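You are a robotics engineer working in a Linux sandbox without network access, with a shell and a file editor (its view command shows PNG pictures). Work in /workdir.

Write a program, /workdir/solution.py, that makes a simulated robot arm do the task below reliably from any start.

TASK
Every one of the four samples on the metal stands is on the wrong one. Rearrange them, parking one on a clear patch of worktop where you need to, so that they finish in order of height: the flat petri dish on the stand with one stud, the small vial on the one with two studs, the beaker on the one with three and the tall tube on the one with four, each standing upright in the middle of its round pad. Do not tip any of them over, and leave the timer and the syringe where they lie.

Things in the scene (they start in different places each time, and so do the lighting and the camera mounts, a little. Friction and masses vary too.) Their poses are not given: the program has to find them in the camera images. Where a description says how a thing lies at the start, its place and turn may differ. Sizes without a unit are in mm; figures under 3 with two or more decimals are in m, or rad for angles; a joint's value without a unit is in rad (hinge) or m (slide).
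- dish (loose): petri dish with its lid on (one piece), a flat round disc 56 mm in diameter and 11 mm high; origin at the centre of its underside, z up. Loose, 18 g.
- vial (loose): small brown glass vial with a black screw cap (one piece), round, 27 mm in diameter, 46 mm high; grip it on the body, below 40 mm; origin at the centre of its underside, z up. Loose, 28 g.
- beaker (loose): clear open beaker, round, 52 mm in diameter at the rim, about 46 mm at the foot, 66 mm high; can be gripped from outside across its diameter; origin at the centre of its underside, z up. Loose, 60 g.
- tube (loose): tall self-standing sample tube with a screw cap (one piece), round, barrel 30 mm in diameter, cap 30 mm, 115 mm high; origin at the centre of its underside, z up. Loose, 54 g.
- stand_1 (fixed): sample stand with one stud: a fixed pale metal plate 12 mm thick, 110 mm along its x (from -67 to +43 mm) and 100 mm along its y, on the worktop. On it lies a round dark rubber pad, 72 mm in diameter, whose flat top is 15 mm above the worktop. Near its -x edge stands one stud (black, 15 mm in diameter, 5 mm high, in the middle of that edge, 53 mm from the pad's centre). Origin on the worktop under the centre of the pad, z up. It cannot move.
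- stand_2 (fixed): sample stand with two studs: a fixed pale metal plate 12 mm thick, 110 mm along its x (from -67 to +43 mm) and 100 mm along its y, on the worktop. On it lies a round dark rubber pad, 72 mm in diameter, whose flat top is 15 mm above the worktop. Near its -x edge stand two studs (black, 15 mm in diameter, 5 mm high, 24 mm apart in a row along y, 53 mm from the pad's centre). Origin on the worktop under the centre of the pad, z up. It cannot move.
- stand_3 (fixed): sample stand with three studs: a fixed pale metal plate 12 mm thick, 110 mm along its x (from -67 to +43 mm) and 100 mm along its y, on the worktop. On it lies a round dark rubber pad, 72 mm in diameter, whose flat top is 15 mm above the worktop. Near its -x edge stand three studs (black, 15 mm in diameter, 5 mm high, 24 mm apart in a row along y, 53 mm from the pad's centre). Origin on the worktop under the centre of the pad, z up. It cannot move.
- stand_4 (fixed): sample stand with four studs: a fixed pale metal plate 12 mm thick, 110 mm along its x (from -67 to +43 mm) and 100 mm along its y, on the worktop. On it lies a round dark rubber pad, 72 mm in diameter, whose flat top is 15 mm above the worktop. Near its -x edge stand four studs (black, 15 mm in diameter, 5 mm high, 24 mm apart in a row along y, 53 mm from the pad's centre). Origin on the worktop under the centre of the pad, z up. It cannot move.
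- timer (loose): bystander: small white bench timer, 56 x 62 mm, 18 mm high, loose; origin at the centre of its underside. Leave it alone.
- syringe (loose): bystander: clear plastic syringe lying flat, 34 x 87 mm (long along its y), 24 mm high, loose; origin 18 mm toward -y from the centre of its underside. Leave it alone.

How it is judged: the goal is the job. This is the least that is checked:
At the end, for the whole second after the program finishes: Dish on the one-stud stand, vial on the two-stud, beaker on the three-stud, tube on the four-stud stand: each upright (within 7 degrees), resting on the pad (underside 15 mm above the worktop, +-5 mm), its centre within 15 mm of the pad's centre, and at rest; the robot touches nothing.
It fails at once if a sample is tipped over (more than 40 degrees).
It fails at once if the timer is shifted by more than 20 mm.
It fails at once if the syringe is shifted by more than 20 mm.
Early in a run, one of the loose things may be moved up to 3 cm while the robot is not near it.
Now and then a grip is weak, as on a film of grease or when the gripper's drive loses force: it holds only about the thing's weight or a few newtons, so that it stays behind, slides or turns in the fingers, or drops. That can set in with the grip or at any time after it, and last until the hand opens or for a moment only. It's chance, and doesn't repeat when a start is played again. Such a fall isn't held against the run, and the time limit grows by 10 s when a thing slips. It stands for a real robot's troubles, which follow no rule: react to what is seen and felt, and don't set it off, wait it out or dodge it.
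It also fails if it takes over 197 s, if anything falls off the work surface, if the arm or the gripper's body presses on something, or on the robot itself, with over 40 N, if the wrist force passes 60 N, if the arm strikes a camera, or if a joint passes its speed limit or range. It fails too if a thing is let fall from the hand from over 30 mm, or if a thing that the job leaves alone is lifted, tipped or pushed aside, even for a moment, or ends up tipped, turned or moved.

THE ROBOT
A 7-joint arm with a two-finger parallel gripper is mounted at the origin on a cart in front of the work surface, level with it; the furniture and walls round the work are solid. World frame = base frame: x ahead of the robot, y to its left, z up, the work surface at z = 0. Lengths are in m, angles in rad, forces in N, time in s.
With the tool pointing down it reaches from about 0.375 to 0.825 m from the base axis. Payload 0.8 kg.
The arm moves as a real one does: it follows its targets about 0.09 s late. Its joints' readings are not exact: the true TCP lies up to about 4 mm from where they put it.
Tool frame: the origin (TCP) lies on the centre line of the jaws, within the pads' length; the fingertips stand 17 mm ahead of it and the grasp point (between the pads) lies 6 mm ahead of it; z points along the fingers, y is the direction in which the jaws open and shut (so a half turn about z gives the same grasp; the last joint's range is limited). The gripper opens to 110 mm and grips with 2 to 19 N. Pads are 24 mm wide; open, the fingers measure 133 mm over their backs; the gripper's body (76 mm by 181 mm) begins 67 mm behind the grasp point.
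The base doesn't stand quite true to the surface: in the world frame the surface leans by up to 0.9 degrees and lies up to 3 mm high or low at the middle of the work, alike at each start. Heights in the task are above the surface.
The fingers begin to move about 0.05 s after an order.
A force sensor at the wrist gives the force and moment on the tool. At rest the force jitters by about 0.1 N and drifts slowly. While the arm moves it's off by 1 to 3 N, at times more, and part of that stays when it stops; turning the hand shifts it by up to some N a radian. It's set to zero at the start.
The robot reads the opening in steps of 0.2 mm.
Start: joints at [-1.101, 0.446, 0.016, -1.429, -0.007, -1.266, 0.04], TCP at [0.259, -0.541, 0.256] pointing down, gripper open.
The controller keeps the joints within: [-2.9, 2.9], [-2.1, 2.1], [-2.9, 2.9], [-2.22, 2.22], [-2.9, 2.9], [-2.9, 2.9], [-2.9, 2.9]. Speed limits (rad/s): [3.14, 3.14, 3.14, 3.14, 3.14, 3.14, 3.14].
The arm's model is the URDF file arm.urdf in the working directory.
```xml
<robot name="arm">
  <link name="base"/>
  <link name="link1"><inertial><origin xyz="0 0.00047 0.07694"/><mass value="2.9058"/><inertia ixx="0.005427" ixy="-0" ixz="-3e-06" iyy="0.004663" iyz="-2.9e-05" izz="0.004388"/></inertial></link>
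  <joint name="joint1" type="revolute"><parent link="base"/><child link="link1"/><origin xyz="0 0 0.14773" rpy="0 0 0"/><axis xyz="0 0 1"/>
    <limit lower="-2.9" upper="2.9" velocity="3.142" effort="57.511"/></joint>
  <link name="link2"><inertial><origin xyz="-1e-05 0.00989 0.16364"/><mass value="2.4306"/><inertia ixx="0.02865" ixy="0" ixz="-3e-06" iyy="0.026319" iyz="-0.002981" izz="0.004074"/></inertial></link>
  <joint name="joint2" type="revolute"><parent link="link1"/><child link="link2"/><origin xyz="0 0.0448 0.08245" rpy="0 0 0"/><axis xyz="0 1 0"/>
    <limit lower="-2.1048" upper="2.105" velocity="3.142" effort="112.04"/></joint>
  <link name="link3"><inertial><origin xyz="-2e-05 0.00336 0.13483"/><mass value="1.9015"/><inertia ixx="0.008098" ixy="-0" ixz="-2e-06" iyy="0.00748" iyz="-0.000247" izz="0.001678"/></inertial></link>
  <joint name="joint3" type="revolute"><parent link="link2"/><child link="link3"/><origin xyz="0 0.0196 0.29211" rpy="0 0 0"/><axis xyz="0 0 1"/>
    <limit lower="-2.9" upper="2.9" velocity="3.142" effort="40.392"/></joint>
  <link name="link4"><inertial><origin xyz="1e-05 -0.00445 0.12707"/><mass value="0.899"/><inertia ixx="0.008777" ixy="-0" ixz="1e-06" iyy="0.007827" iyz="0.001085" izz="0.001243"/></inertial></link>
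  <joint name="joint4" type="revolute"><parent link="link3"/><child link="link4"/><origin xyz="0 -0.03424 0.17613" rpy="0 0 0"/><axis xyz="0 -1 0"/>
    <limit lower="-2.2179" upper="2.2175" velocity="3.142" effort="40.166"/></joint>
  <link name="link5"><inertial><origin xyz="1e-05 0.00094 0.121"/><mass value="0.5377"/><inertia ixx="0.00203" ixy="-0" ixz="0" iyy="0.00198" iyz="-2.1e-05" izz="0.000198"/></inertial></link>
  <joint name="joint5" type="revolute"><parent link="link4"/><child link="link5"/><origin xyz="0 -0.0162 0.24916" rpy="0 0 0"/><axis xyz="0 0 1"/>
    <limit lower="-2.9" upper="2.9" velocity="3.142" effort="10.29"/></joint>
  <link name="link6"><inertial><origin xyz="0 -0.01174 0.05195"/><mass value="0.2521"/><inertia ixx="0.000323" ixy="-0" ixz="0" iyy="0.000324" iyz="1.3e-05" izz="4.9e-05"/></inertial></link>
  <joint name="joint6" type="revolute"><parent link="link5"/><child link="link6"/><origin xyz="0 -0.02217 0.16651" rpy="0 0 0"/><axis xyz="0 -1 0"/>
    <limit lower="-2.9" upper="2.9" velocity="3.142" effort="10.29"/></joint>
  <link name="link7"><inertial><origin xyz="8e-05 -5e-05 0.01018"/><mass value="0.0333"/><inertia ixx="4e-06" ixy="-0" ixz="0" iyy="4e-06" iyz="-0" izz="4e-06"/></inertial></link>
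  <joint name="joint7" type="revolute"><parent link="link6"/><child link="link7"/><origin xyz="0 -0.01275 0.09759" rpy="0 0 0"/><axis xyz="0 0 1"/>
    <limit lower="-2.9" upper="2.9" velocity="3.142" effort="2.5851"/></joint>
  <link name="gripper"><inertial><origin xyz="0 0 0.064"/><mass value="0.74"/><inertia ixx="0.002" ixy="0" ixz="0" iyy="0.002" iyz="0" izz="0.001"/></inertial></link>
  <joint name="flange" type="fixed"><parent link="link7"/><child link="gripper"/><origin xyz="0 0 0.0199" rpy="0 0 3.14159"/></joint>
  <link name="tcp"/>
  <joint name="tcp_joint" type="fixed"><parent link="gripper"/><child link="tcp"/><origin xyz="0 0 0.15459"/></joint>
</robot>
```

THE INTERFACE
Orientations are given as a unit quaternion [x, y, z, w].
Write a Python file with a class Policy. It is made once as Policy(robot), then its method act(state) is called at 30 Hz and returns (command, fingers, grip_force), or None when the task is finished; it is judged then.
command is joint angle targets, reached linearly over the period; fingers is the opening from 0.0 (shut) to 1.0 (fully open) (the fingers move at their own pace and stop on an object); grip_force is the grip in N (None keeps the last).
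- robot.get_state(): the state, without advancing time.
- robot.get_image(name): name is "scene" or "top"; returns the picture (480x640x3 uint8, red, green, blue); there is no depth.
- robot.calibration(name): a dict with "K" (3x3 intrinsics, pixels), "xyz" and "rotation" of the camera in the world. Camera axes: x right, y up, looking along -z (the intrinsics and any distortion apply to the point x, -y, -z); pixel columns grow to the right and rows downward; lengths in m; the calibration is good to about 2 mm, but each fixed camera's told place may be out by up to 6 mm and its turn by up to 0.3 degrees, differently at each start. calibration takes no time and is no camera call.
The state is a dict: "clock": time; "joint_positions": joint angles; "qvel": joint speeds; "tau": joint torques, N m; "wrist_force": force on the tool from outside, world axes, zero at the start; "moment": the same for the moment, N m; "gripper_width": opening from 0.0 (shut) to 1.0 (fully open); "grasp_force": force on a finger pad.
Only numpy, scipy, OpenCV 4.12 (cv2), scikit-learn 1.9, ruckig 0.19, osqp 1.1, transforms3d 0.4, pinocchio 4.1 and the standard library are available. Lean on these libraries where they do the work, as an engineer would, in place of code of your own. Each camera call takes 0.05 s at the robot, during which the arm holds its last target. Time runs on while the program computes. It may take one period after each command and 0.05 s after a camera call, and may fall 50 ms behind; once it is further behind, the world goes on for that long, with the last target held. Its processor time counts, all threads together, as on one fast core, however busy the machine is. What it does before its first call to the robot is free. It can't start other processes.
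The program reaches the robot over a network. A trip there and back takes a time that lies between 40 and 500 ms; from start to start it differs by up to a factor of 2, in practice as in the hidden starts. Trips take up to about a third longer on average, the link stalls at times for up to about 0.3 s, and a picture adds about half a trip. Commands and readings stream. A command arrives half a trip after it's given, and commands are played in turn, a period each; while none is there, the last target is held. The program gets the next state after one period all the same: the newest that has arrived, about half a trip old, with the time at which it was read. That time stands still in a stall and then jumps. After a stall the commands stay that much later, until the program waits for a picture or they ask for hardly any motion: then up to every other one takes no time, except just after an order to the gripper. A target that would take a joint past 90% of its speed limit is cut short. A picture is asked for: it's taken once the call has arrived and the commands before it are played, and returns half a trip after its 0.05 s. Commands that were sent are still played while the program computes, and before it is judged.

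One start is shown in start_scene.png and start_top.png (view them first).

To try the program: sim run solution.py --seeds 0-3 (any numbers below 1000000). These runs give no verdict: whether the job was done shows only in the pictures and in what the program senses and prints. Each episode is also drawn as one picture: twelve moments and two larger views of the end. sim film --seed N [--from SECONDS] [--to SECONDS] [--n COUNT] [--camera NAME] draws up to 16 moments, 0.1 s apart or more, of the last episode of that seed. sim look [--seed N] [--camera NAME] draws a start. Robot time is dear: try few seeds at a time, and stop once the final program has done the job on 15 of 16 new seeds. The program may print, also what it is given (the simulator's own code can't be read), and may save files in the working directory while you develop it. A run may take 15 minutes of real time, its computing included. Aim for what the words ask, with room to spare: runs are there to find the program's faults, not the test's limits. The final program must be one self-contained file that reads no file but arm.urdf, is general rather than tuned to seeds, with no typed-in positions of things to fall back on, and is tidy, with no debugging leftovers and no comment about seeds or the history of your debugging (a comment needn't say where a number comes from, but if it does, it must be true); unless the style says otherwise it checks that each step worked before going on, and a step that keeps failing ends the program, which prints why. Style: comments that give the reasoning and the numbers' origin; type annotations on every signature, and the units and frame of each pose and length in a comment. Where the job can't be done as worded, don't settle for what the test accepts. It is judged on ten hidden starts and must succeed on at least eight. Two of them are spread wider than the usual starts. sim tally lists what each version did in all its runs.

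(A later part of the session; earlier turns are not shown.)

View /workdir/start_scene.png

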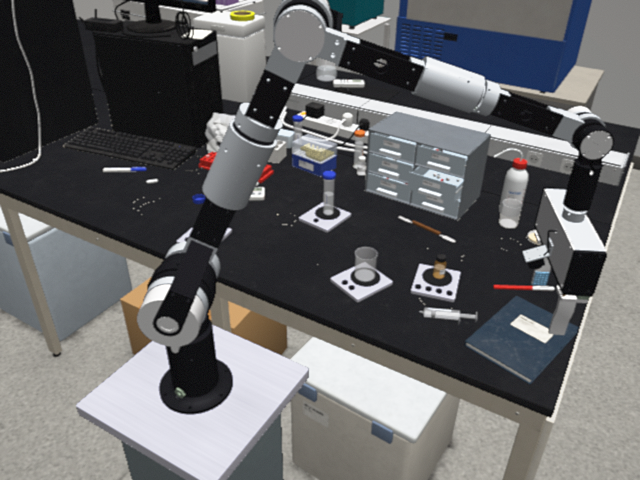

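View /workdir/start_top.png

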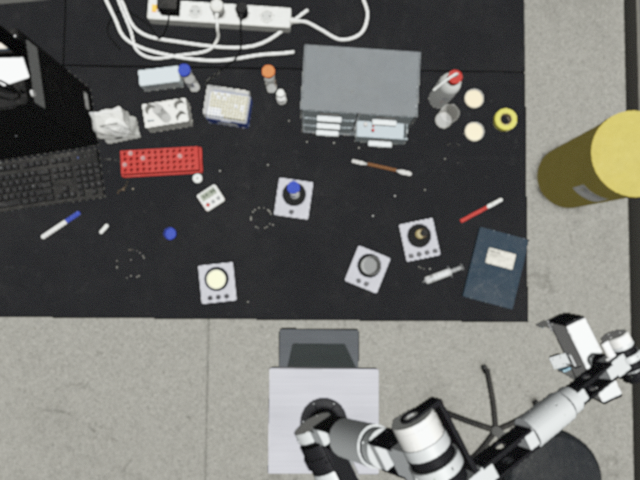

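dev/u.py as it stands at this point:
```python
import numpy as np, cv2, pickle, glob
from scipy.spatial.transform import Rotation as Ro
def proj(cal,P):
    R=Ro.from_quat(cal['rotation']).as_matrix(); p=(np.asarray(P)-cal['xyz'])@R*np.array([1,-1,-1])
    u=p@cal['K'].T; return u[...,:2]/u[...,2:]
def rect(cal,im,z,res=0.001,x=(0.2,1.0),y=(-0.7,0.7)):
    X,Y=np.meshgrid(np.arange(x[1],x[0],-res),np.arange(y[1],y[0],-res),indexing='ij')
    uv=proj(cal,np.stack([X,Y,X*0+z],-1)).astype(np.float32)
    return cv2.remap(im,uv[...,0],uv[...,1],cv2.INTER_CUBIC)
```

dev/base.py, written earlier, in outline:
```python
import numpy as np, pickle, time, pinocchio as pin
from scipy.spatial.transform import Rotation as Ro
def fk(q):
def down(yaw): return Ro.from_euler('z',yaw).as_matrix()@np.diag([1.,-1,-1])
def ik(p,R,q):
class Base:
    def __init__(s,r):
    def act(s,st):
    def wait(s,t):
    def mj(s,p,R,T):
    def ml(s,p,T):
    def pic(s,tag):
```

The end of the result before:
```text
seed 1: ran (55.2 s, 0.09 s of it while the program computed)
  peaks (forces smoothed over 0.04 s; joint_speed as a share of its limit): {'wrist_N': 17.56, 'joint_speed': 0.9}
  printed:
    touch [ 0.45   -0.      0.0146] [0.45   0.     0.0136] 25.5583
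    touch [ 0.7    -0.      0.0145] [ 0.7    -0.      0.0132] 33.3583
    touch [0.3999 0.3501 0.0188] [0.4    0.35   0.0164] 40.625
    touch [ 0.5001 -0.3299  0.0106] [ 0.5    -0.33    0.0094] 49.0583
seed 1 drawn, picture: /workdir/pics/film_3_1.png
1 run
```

```bash
cd /workdir; cat > dev/v1.py <<'E'
import sys; sys.path.insert(0,'dev')
from u import *; from base import *
import os
d=pickle.load(open(sorted(glob.glob('dev/d/p1*'))[-1],'rb'))
rows=[]
for k in (1,2):
  row=[]
  for tag,t,s,st,q in d['pics'][:8]:
    im=(t,s)[k-1].copy(); p,R=fk(q); cal=d['cal'][('top','scene')[k-1]]
    u=proj(cal,p+[0,0,0.04]).astype(int); c=cv2.resize(im[u[1]-60:u[1]+60,u[0]-60:u[0]+60],None,fx=3.5,fy=3.5,interpolation=cv2.INTER_CUBIC)
    row.append(c)
  rows+= [np.hstack(row[:4]),np.hstack(row[4:])]
cv2.imwrite('m.png',np.vstack(rows)[...,::-1])
cv2.imwrite('z.png',np.vstack([np.hstack(d['pics'][i][1:3]) for i in (2,-1)])[...,::-1])
L=d['log']
for i,(st,q,f) in enumerate(L):
    if 25.2<st['clock']<26.4 or 40.2<st['clock']<41.3: print('%.3f'%st['clock'],fk(q)[0][2].round(4),fk(st['joint_positions'])[0].round(4),st['wrist_force'].round(2),st['moment'].round(2))
print([ (round(st['clock'],2),round(st['gripper_width'],2),f,round(st['grasp_force'],1)) for st,q,f in L[112:180:2]])
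E
python dev/v1.py
```

View /workdir/m.png

View /workdir/z.png

```text
25.225 0.0154 [ 0.45   -0.      0.0166] [0.74 1.67 0.38] [ 0.02 -0.01  0.02]
25.258 0.0152 [ 0.45   -0.      0.0164] [0.86 1.72 0.38] [ 0.02 -0.01  0.03]
25.292 0.015 [ 0.45   -0.      0.0162] [0.94 1.75 0.44] [ 0.01 -0.01  0.03]
25.325 0.0148 [ 0.45  -0.     0.016] [0.98 1.69 0.4 ] [ 0.01 -0.02  0.04]
25.358 0.0146 [ 0.45   -0.      0.0158] [0.83 1.82 0.09] [ 0.02 -0.01  0.04]
25.392 0.0144 [ 0.45   -0.      0.0156] [0.54 1.67 0.22] [ 0.01 -0.03  0.05]
25.425 0.0142 [ 0.45   -0.      0.0154] [0.6  1.67 0.34] [ 0.01 -0.02  0.04]
25.458 0.014 [ 0.45   -0.      0.0152] [0.73 1.56 0.19] [ 0.02 -0.    0.04]
25.475 0.0138 [ 0.45   -0.      0.0151] [0.79 1.74 0.24] [ 0.01 -0.01  0.04]
25.525 0.0136 [ 0.45   -0.      0.0148] [0.81 1.59 0.07] [ 0.03 -0.03  0.03]
25.558 0.0136 [ 0.45   -0.      0.0146] [0.24 1.71 3.75] [0.14 0.12 0.06]
25.583 0.0136 [ 0.45   -0.      0.0146] [-0.22  1.89  6.15] [0.18 0.23 0.06]
25.617 0.0136 [ 4.50e-01 -1.00e-04  1.46e-02] [-0.63  1.87  6.56] [0.22 0.29 0.07]
25.658 0.0136 [ 0.45   -0.      0.0146] [-1.28  1.76  7.34] [0.2  0.4  0.09]
25.692 0.0136 [ 0.45   -0.      0.0146] [-1.68  1.93  9.7 ] [0.28 0.5  0.08]
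25.725 0.0136 [ 0.45   -0.      0.0146] [-1.74  1.97 10.08] [0.3  0.51 0.08]
25.758 0.0136 [ 0.45   -0.      0.0146] [-1.98  1.85 10.29] [0.29 0.55 0.09]
25.792 0.0136 [ 0.45   -0.      0.0146] [-1.99  1.89 10.27] [0.3  0.55 0.1 ]
25.817 0.0136 [ 0.45   -0.      0.0146] [-2.05  1.91 10.34] [0.3  0.56 0.09]
25.858 0.0136 [ 0.45   -0.      0.0146] [-2.08  1.92 10.31] [0.3  0.57 0.09]
25.892 0.0136 [ 0.45   -0.      0.0146] [-2.05  1.94 10.38] [0.29 0.56 0.1 ]
25.925 0.0136 [ 0.45   -0.      0.0146] [-1.9   1.97 10.4 ] [0.29 0.56 0.08]
25.958 0.0136 [ 0.45   -0.      0.0146] [-2.07  1.94 10.31] [0.3  0.56 0.11]
25.983 0.0136 [ 0.45   -0.      0.0146] [-2.05  1.95 10.36] [0.3  0.57 0.08]
26.025 0.0136 [ 0.45   -0.      0.0146] [-2.06  1.95 10.31] [0.3  0.57 0.08]
26.058 0.0137 [ 0.45   -0.      0.0146] [-1.92  1.9  10.36] [0.32 0.57 0.1 ]
26.092 0.0141 [ 0.45   -0.      0.0146] [-2.06  1.88 10.45] [0.29 0.58 0.09]
26.117 0.0152 [ 0.45   -0.      0.0146] [-2.02  1.9  10.39] [0.31 0.57 0.08]
26.158 0.0172 [ 0.45   -0.      0.0146] [-2.01  1.86 10.34] [0.31 0.56 0.1 ]
26.192 0.0202 [ 0.45   -0.      0.0146] [-2.1   1.91 10.35] [0.32 0.56 0.1 ]
26.225 0.0244 [ 0.45   -0.      0.0146] [-2.09  1.91 10.39] [0.32 0.57 0.09]
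26.258 0.0298 [ 0.45   -0.      0.0146] [-2.    1.98 10.35] [0.31 0.56 0.1 ]
26.292 0.0363 [ 0.45   -0.      0.0146] [-0.48  1.87  8.59] [0.27 0.27 0.07]
26.325 0.044 [ 4.498e-01 -1.000e-04  1.470e-02] [ 2.21  1.91 -0.42] [ 0.02 -0.1   0.03]
26.358 0.0527 [ 4.485e-01 -1.000e-04  1.560e-02] [ 0.79  1.57 -1.12] [ 0.   -0.03  0.02]
26.383 0.0624 [ 4.476e-01 -2.000e-04  1.700e-02] [ 0.64  1.58 -1.13] [ 0.02 -0.03  0.04]
40.225 0.0186 [0.4    0.3501 0.0212] [0.46 1.73 0.25] [ 0.01 -0.02  0.03]
40.258 0.0184 [0.4   0.35  0.021] [0.35 1.64 0.45] [ 0.02 -0.01  0.02]
40.292 0.0182 [0.3999 0.35   0.0208] [0.31 1.54 0.26] [ 0.02 -0.01  0.03]
40.325 0.018 [0.3999 0.35   0.0206] [0.37 1.66 0.06] [ 0.03 -0.02  0.02]
40.358 0.0178 [0.4    0.3501 0.0204] [0.29 1.43 0.22] [ 0.02 -0.    0.04]
40.392 0.0176 [0.4    0.35   0.0202] [0.36 1.73 0.47] [ 0.03 -0.02  0.02]
40.425 0.0174 [0.4  0.35 0.02] [0.5  1.71 0.37] [ 0.02 -0.02  0.02]
40.458 0.0172 [0.3999 0.35   0.0198] [0.46 1.53 0.4 ] [ 0.01 -0.02  0.03]
40.492 0.017 [0.3999 0.3501 0.0196] [0.44 1.61 0.23] [ 0.02 -0.    0.02]
40.517 0.0168 [0.3999 0.3501 0.0194] [0.46 1.7  0.15] [ 0.03 -0.02  0.03]
40.558 0.0166 [0.4    0.3501 0.0192] [0.58 1.41 0.31] [ 0.01 -0.02  0.03]
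40.592 0.0164 [0.3999 0.3501 0.019 ] [0.6  1.56 0.23] [ 0.   -0.02  0.03]
40.625 0.0164 [0.3999 0.3501 0.0188] [0.03 1.2  3.52] [-0.03  0.16  0.06]
40.658 0.0164 [0.3999 0.3501 0.0188] [-0.32  0.9   4.61] [-0.01  0.17  0.05]
40.700 0.0164 [0.4    0.3501 0.0188] [-0.85  0.52  5.48] [-0.08  0.25  0.08]
40.725 0.0164 [0.4    0.3501 0.0188] [-1.32  0.21  5.9 ] [-0.11  0.34  0.08]
40.758 0.0164 [0.4    0.3501 0.0188] [-1.88 -0.13  8.68] [-0.14  0.44  0.08]
40.792 0.0164 [0.4    0.3501 0.0188] [-2.24 -0.37  9.82] [-0.16  0.52  0.11]
40.825 0.0164 [0.3999 0.3501 0.0188] [-2.61 -0.66 10.76] [-0.19  0.6   0.12]
40.858 0.0164 [0.4    0.3501 0.0188] [-3.13 -1.04 12.04] [-0.22  0.69  0.12]
40.892 0.0164 [0.4    0.3501 0.0188] [-3.48 -1.24 13.06] [-0.26  0.76  0.13]
40.925 0.0164 [0.4    0.3501 0.0188] [-3.88 -1.54 14.41] [-0.3   0.85  0.13]
40.958 0.0164 [0.4    0.3501 0.0188] [-4.31 -1.86 15.46] [-0.32  0.93  0.15]
40.992 0.0164 [0.4    0.3501 0.0188] [-4.54 -2.07 16.25] [-0.33  0.98  0.15]
41.025 0.0164 [0.4    0.3501 0.0188] [-4.7  -2.2  16.38] [-0.35  1.    0.16]
41.058 0.0164 [0.4    0.3501 0.0188] [-4.76 -2.23 16.42] [-0.36  1.03  0.16]
41.092 0.0164 [0.4    0.3501 0.0188] [-4.71 -2.2  16.45] [-0.36  1.04  0.15]
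41.125 0.0165 [0.4    0.3501 0.0188] [-4.77 -2.33 16.52] [-0.35  1.04  0.16]
41.158 0.0169 [0.4    0.3501 0.0188] [-4.82 -2.33 16.62] [-0.36  1.04  0.15]
41.192 0.018 [0.4    0.3501 0.0188] [-4.81 -2.27 16.53] [-0.37  1.04  0.15]
41.225 0.0199 [0.4    0.3501 0.0188] [-4.86 -2.38 16.57] [-0.36  1.03  0.16]
41.258 0.0229 [0.4    0.3501 0.0188] [-4.83 -2.38 16.57] [-0.37  1.03  0.16]
41.292 0.027 [0.4    0.3501 0.0188] [-4.82 -2.28 16.56] [-0.38  1.04  0.16]
[(3.7, 1.0, 1.0, 0.0), (3.77, 1.0, 1.0, 0.0), (3.83, 1.0, 1.0, 0.0), (4.22, 1.0, 0, 0.0), (4.29, 1.0, 0, 0.0), (4.36, 0.97, 0, 0.0), (4.42, 0.9, 0, 0.0), (4.49, 0.82, 0, 0.0), (4.56, 0.73, 0, 0.0), (4.62, 0.65, 0, 0.0), (4.69, 0.56, 0, 0.0), (4.76, 0.47, 0, 0.0), (4.83, 0.39, 0, 0.0), (4.89, 0.3, 0, 0.0), (4.96, 0.22, 0, 0.0), (5.03, 0.13, 0, 0.0), (5.09, 0.05, 0, 0.0), (5.15, 0.01, 0, 0.0), (5.22, 0.0, 0, 0.0), (5.29, 0.0, 0, 0.0), (5.36, 0.0, 0, 0.0), (5.42, 0.0, 0, 0.0), (5.49, 0.0, 0, 0.0), (5.56, 0.0, 0, 0.0), (5.62, 0.0, 0, 0.0), (5.69, 0.0, 1, 0.0), (6.08, 0.0, 1, 0.0), (6.14, 0.01, 1, 0.0), (6.22, 0.07, 1, 0.0), (6.28, 0.14, 1, 0.0), (6.35, 0.23, 1, 0.0), (6.42, 0.31, 1, 0.0), (6.47, 0.39, 1, 0.0), (6.55, 0.49, 1, 0.0)]
```

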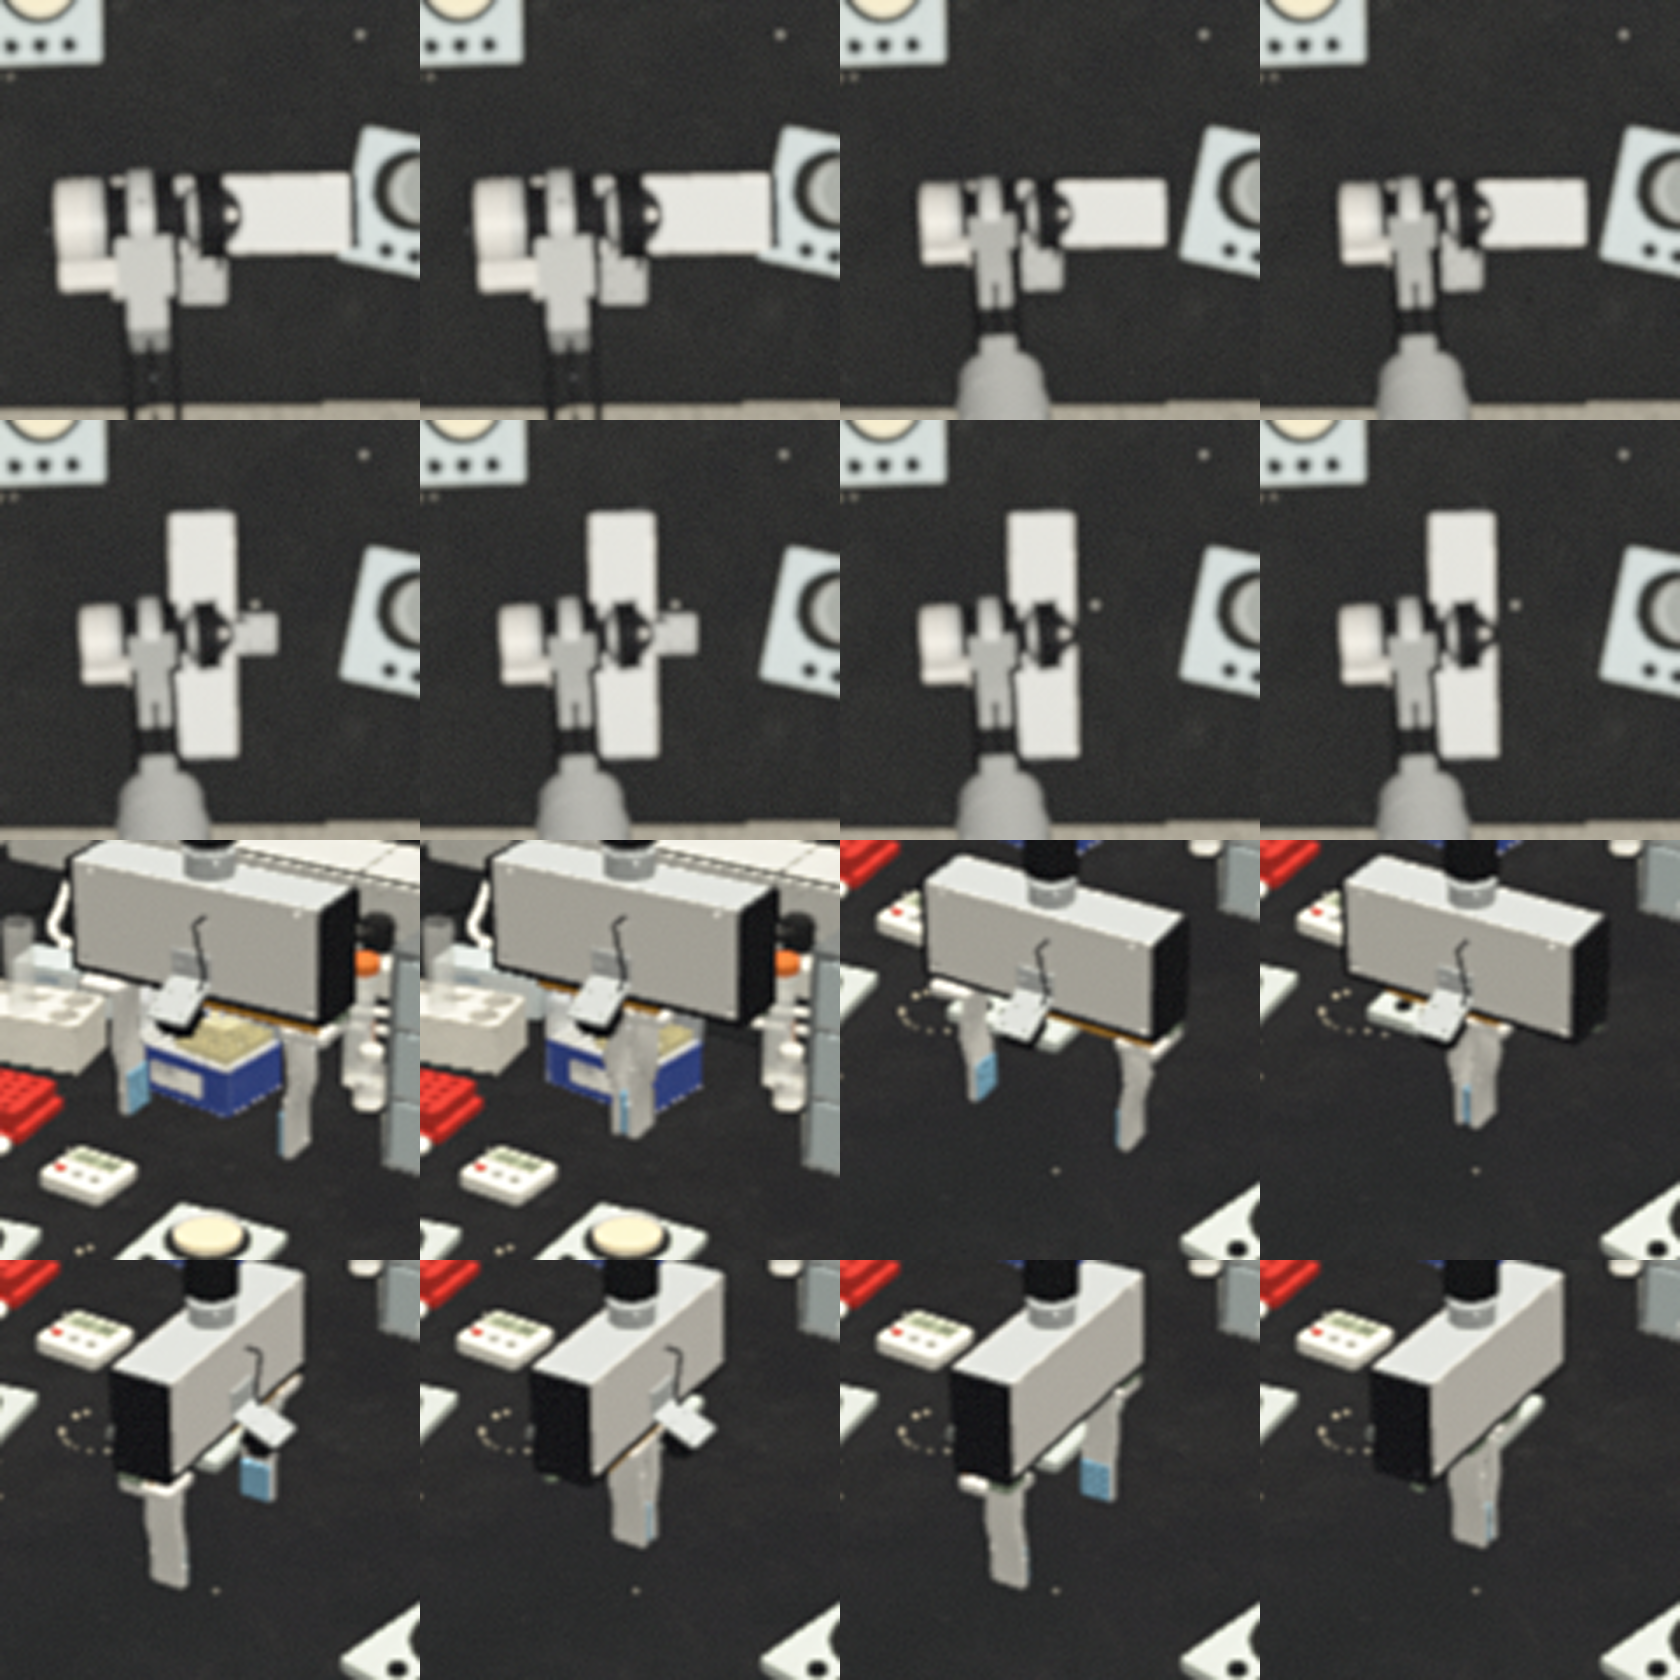

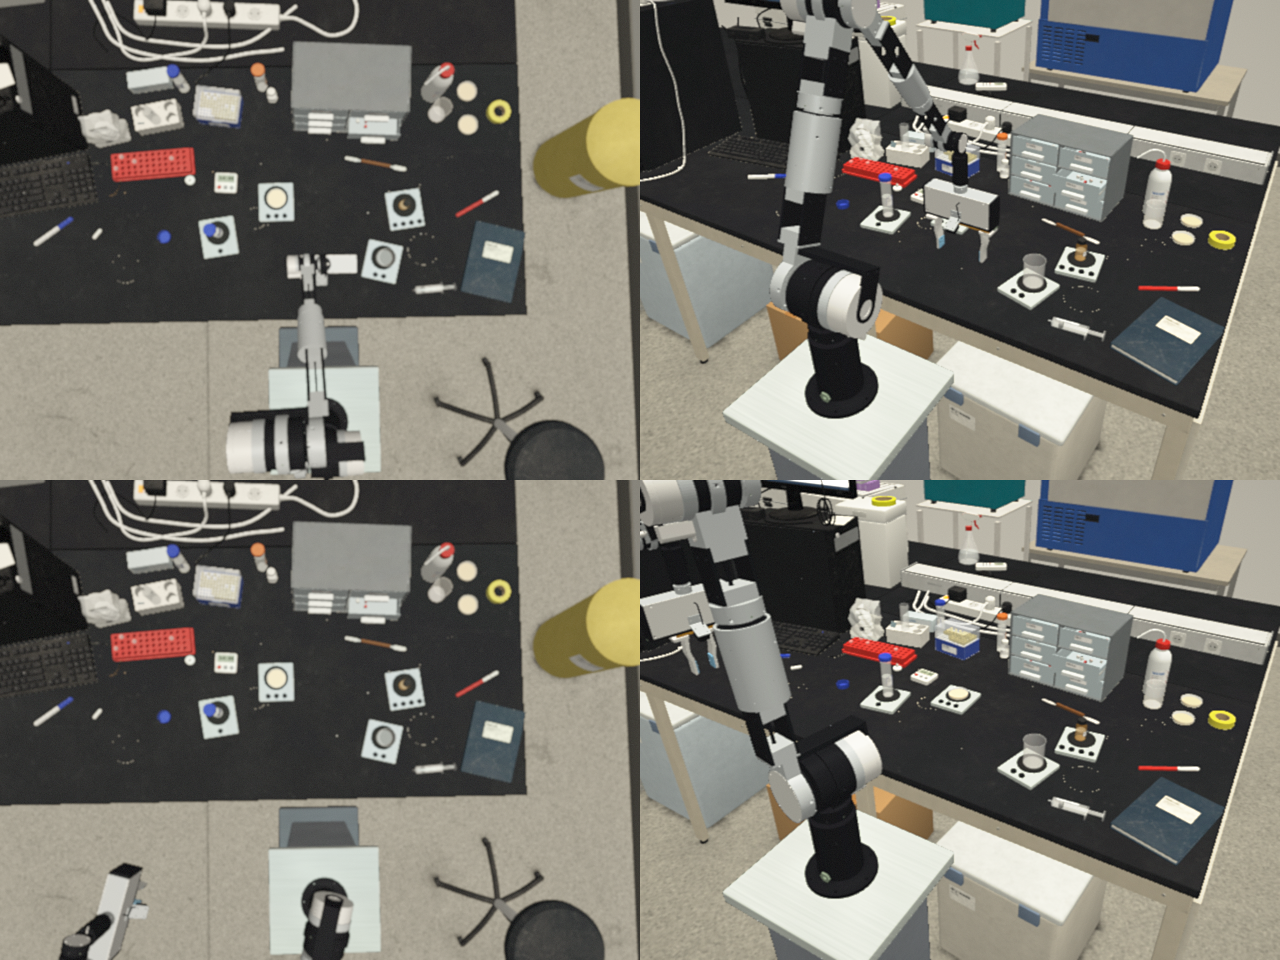

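```bash
cd /workdir; mkdir -p dev/l; for s in $(seq 100 139); do p=$(sim look --seed $s --camera top | sed 's/picture: //'); mv $p dev/l/$s.png; done
cat > dev/reg.py <<'E'
import sys; sys.path.insert(0,'dev')
from u import *
d=pickle.load(open(sorted(glob.glob('dev/d/p0*'))[0],'rb')); cal,ref=d['top']
sift=cv2.SIFT_create(); k0,d0=sift.detectAndCompute(ref,None)
R0=Ro.from_quat(cal['rotation']).as_matrix()@np.diag([1,-1,-1])
out={}
for f in sorted(glob.glob('dev/l/*.png')):
    im=cv2.imread(f)[...,::-1].copy(); k,dd=sift.detectAndCompute(im,None)
    m=[a for a,b in cv2.BFMatcher().knnMatch(d0,dd,k=2) if a.distance<.75*b.distance]
    a=np.array([k0[x.queryIdx].pt for x in m]); b=np.array([k[x.trainIdx].pt for x in m])
    r=np.c_[a,np.ones(len(a))]@np.linalg.inv(cal['K']).T@R0.T; P=cal['xyz']+r*((0.02-cal['xyz'][2])/r[:,2:])
    ok=(P[:,0]>.28)&(P[:,1]>-.6)
    rv=cv2.Rodrigues(R0.T)[0]; tv=(-R0.T@cal['xyz']).reshape(3,1)
    _,rv,tv,inl=cv2.solvePnPRansac(P[ok],b[ok],cal['K'],None,rv,tv,True,300,1.5)
    R=cv2.Rodrigues(rv)[0].T; out[f]=(dict(K=cal['K'],xyz=(-R@tv).ravel(),rotation=Ro.from_matrix(R@np.diag([1,-1,-1])).as_quat()),im)
pickle.dump(out,open('dev/looks.pkl','wb'))
t=[rect(c,i,0.012,0.0025,(0.28,0.85),(-.52,.52)) for c,i in out.values()]
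cv2.imwrite('m.png',np.vstack([np.hstack(t[i:i+4]) for i in range(0,40,4)])[...,::-1])
E
python dev/reg.py
```

View /workdir/m.png

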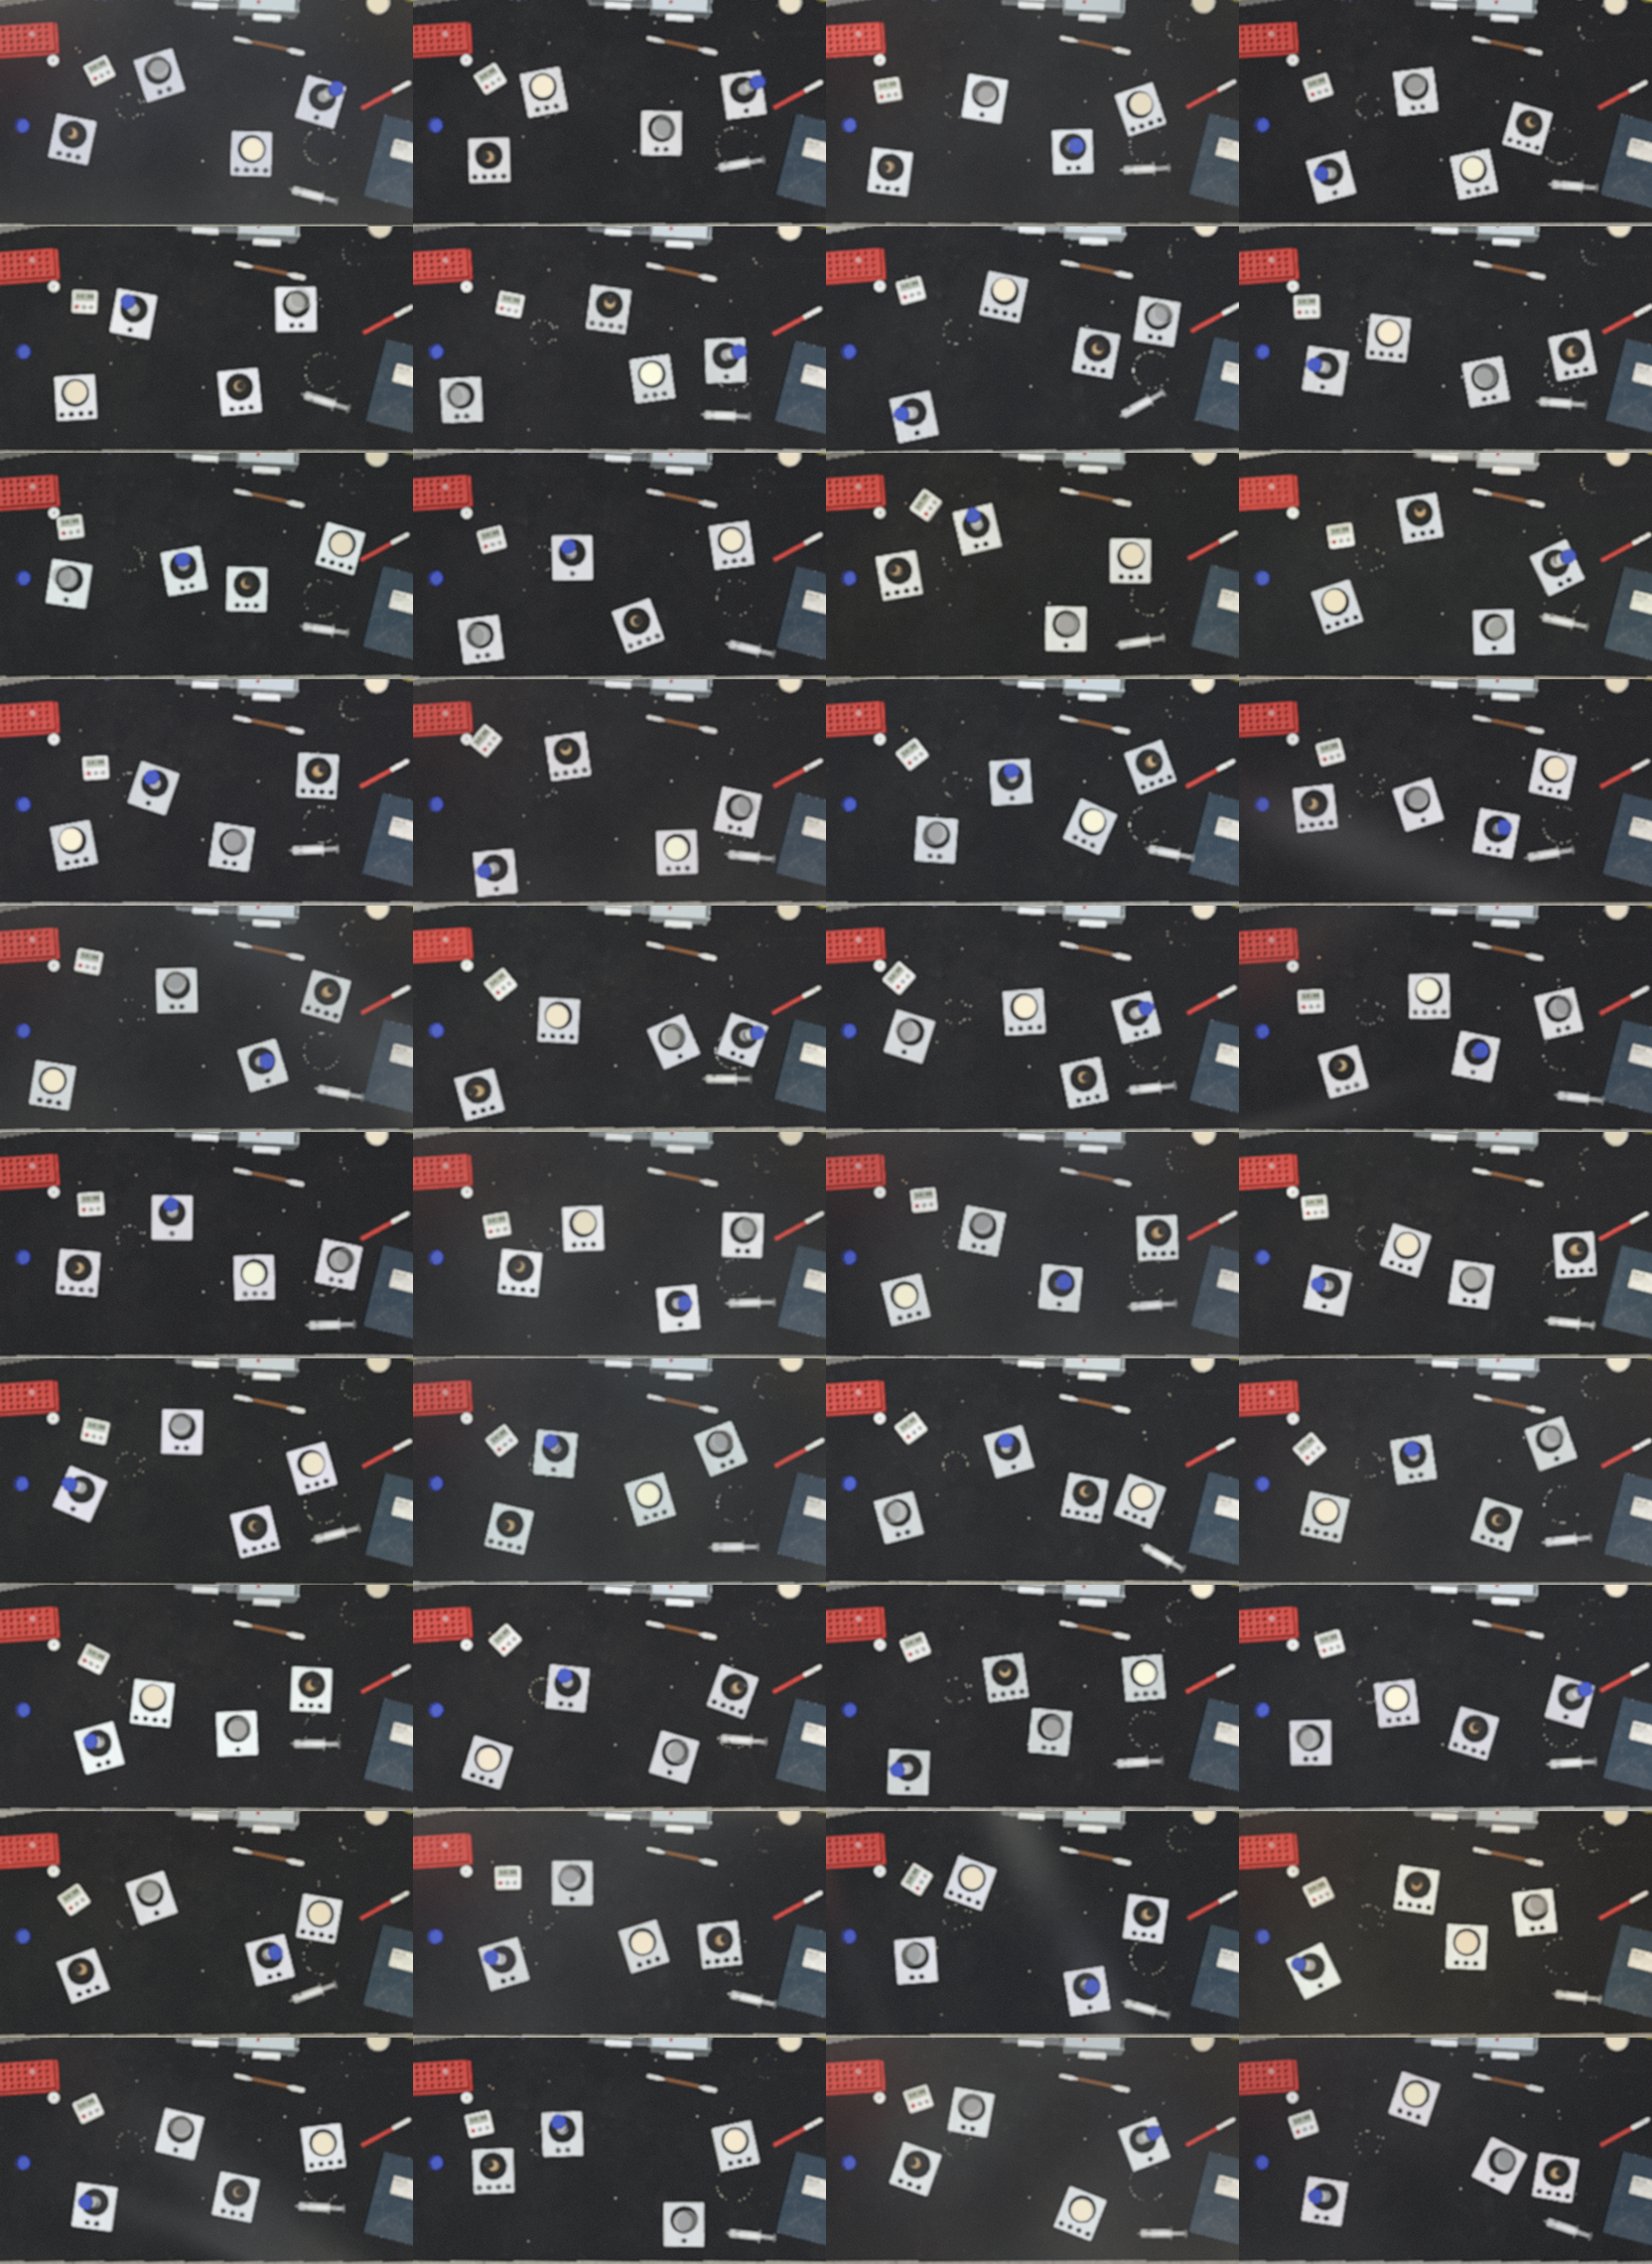

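```bash
cd /workdir; cat > dev/v2.py <<'E'
import sys; sys.path.insert(0,'dev')
from u import *; from base import *
from scipy.ndimage import map_coordinates as mc
d=pickle.load(open(sorted(glob.glob('dev/d/p1*'))[-1],'rb'))
out=[]
for i in (0,2,4,6):
    tag,t,s,st,q=d['pics'][i]; p,R=fk(q); g=t.mean(2)
    for h in (0.13,0.14):
        def prof(a,b):
            P=p+np.stack(np.broadcast_arrays(a,b,-h+0*a),-1)@R.T; uv=proj(d['cal']['top'],P); return mc(g,[uv[...,1],uv[...,0]],order=3).mean(0)
        def edges(v,x):
            gr=np.gradient(v); n=len(v)//2; return x[np.argmax(gr[:n])].round(4),x[n+np.argmin(gr[n:])].round(4)
        x=np.arange(-.045,.045,.0002); y=np.r_[np.arange(-.11,-.07,.0002),np.arange(.07,.11,.0002)]
        print(i,h,[edges(prof(x[None],sg*np.linspace(.06,.08,9)[:,None]),x) for sg in(1,-1)],edges(prof(np.linspace(-.015,.015,9)[:,None],y[None]),y))
    # scene view with tool-frame ticks
    c=d['cal']['scene']; u0=proj(c,p+[0,0,.05]).astype(int)-55
    im=cv2.resize(s[u0[1]:u0[1]+110,u0[0]:u0[0]+110],None,fx=7,fy=7,interpolation=cv2.INTER_CUBIC)
    def ln(a,b,col): 
        a,b=[tuple(((proj(c,p+R@np.array(v))-u0+.5)*7).astype(int)) for v in (a,b)]; cv2.line(im,a,b,col,1)
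    for z in (-.061,-.135):
        k=[(.026*a,.09*b,z) for a,b in((1,1),(1,-1),(-1,-1),(-1,1),(1,1))]
        for a,b in zip(k,k[1:]): ln(a,b,(0,255,0))
    for sg in(1,-1): ln((-.012,.055*sg,.017),(.012,.055*sg,.017),(255,0,0))
    ln((-.026,0,-.04),(-.07,0,-.04),(255,255,0))
    out.append(im)
cv2.imwrite('m.png',np.hstack(out[1:3])[...,::-1])
d=pickle.load(open(sorted(glob.glob('dev/d/p1*'))[-1],'rb'))
t,s=d['pics'][-1][1:3]
cv2.imwrite('z.png',np.vstack([cv2.resize(t[170:290,190:440],None,fx=6,fy=6,interpolation=cv2.INTER_CUBIC),cv2.resize(s[165:315,215:465],None,fx=6,fy=6,interpolation=cv2.INTER_CUBIC)])[...,::-1])
E
python dev/v2.py
```

View /workdir/m.png

View /workdir/z.png

```text
0 0.13 [(np.float64(-0.027), np.float64(0.0222)), (np.float64(-0.045), np.float64(0.022))] (np.float64(-0.0702), np.float64(0.0794))
0 0.14 [(np.float64(-0.0268), np.float64(0.022)), (np.float64(-0.045), np.float64(0.0218))] (np.float64(-0.0702), np.float64(0.0784))
2 0.13 [(np.float64(-0.0266), np.float64(0.022)), (np.float64(-0.0358), np.float64(0.0226))] (np.float64(-0.0702), np.float64(0.0806))
2 0.14 [(np.float64(-0.0262), np.float64(0.0218)), (np.float64(-0.0356), np.float64(0.0224))] (np.float64(-0.0702), np.float64(0.0798))
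4 0.13 [(np.float64(-0.017), np.float64(0.0322)), (np.float64(-0.0164), np.float64(0.0274))] (np.float64(-0.09), np.float64(0.0862))
4 0.14 [(np.float64(-0.0166), np.float64(0.032)), (np.float64(-0.016), np.float64(0.0274))] (np.float64(-0.0894), np.float64(0.0854))
6 0.13 [(np.float64(-0.0276), np.float64(0.0162)), (np.float64(-0.0322), np.float64(0.0168))] (np.float64(-0.0862), np.float64(0.0902))
6 0.14 [(np.float64(-0.0274), np.float64(0.0158)), (np.float64(-0.032), np.float64(0.0164))] (np.float64(-0.0856), np.float64(0.0894))
```

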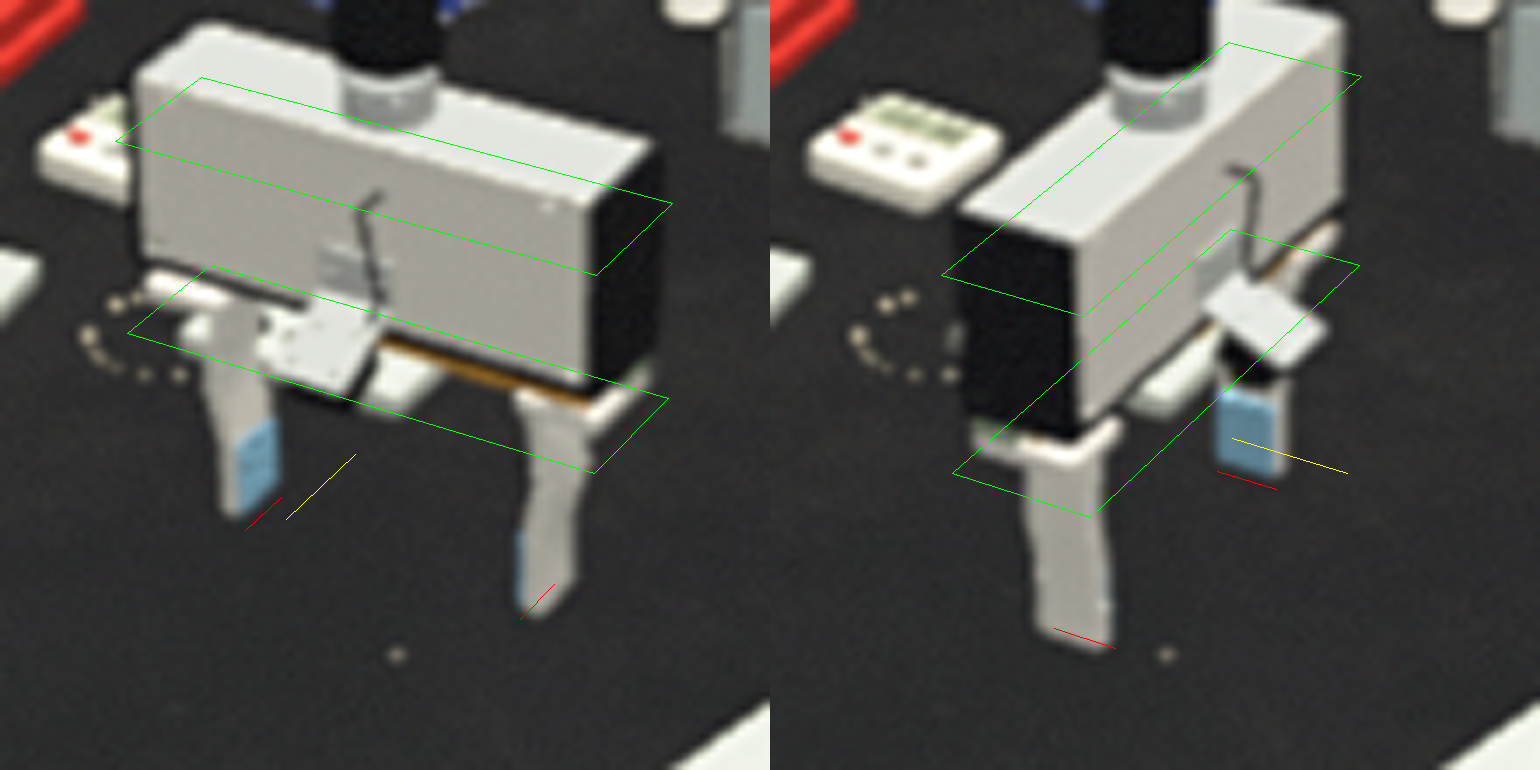

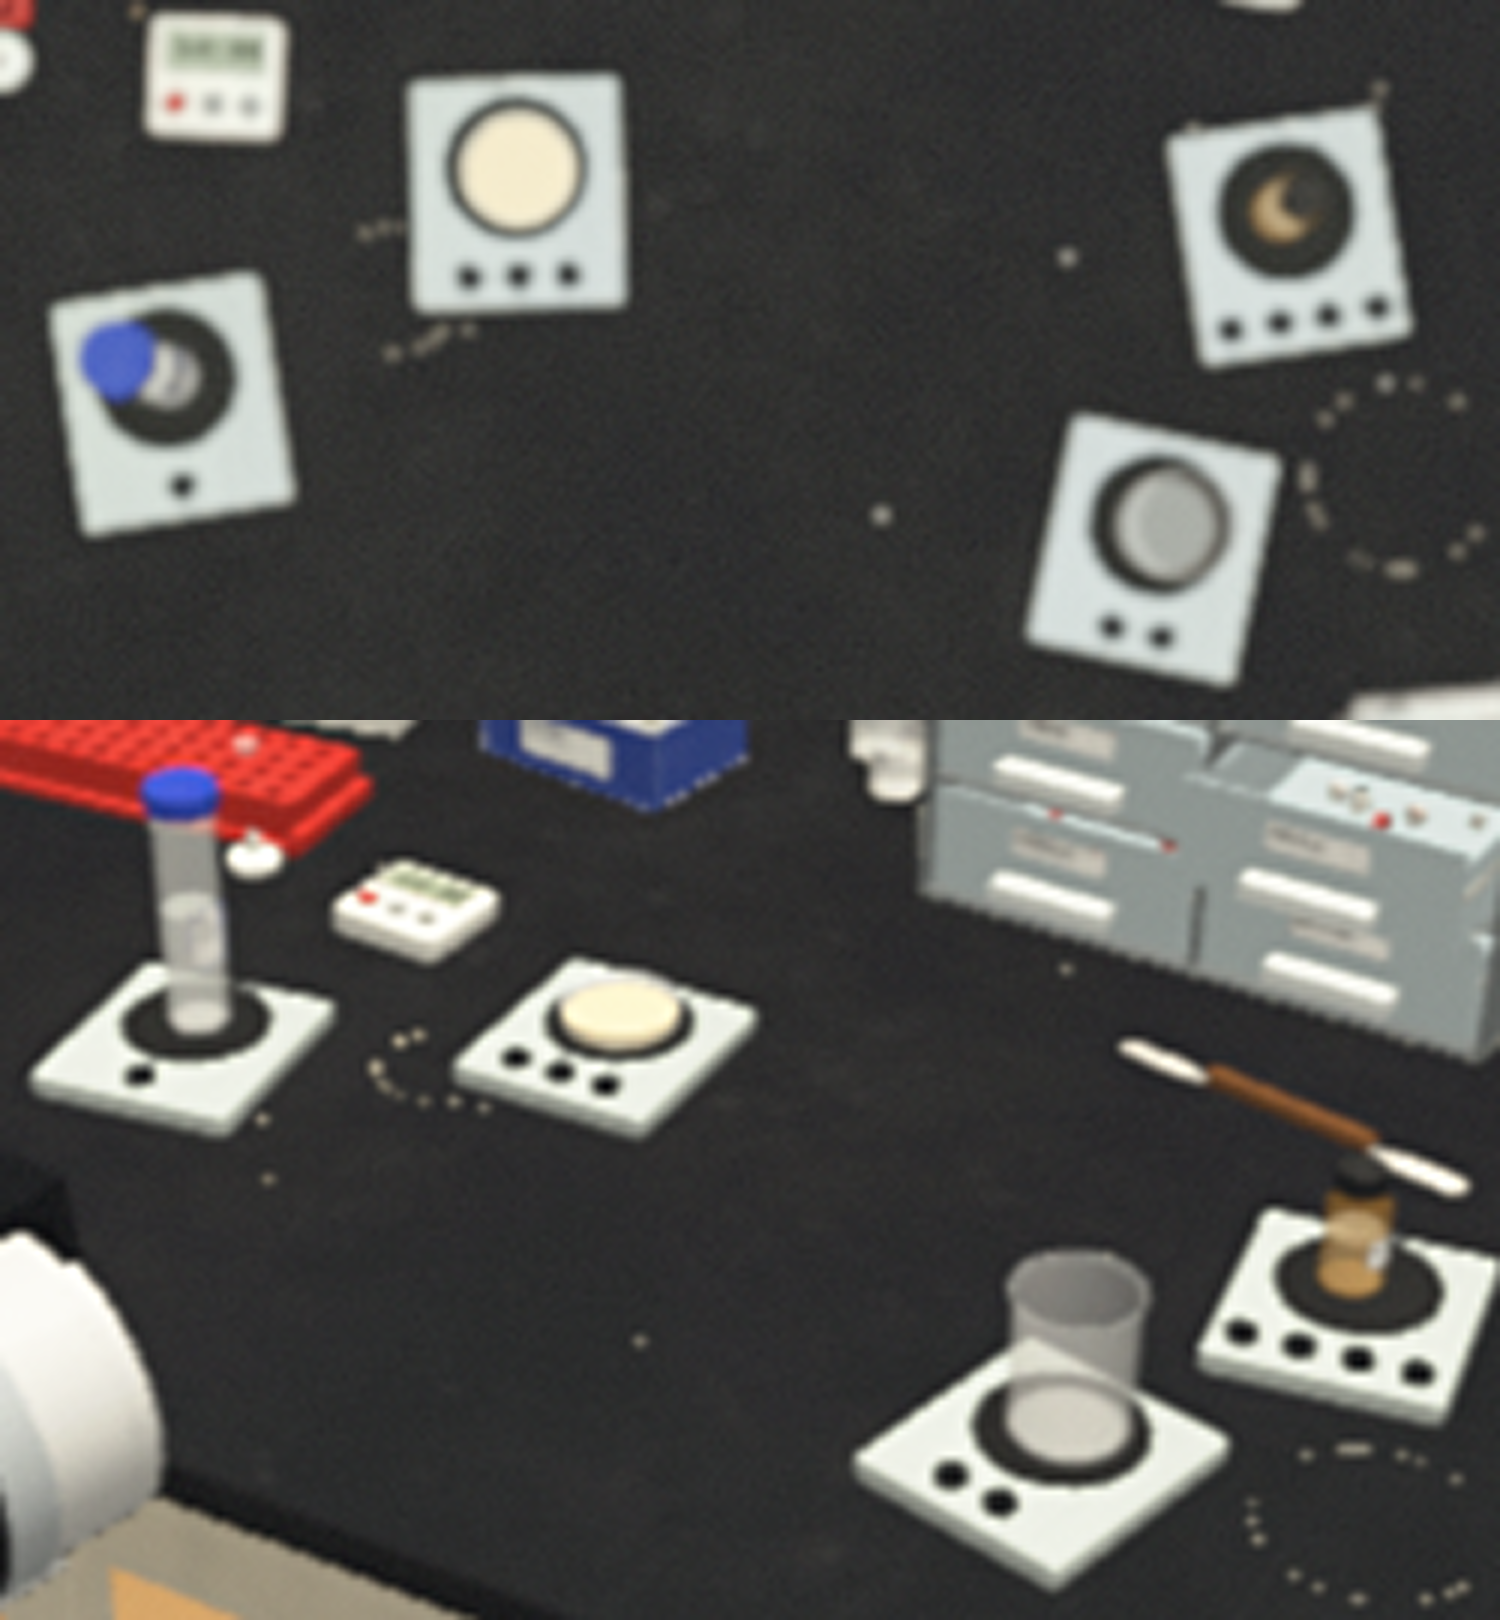

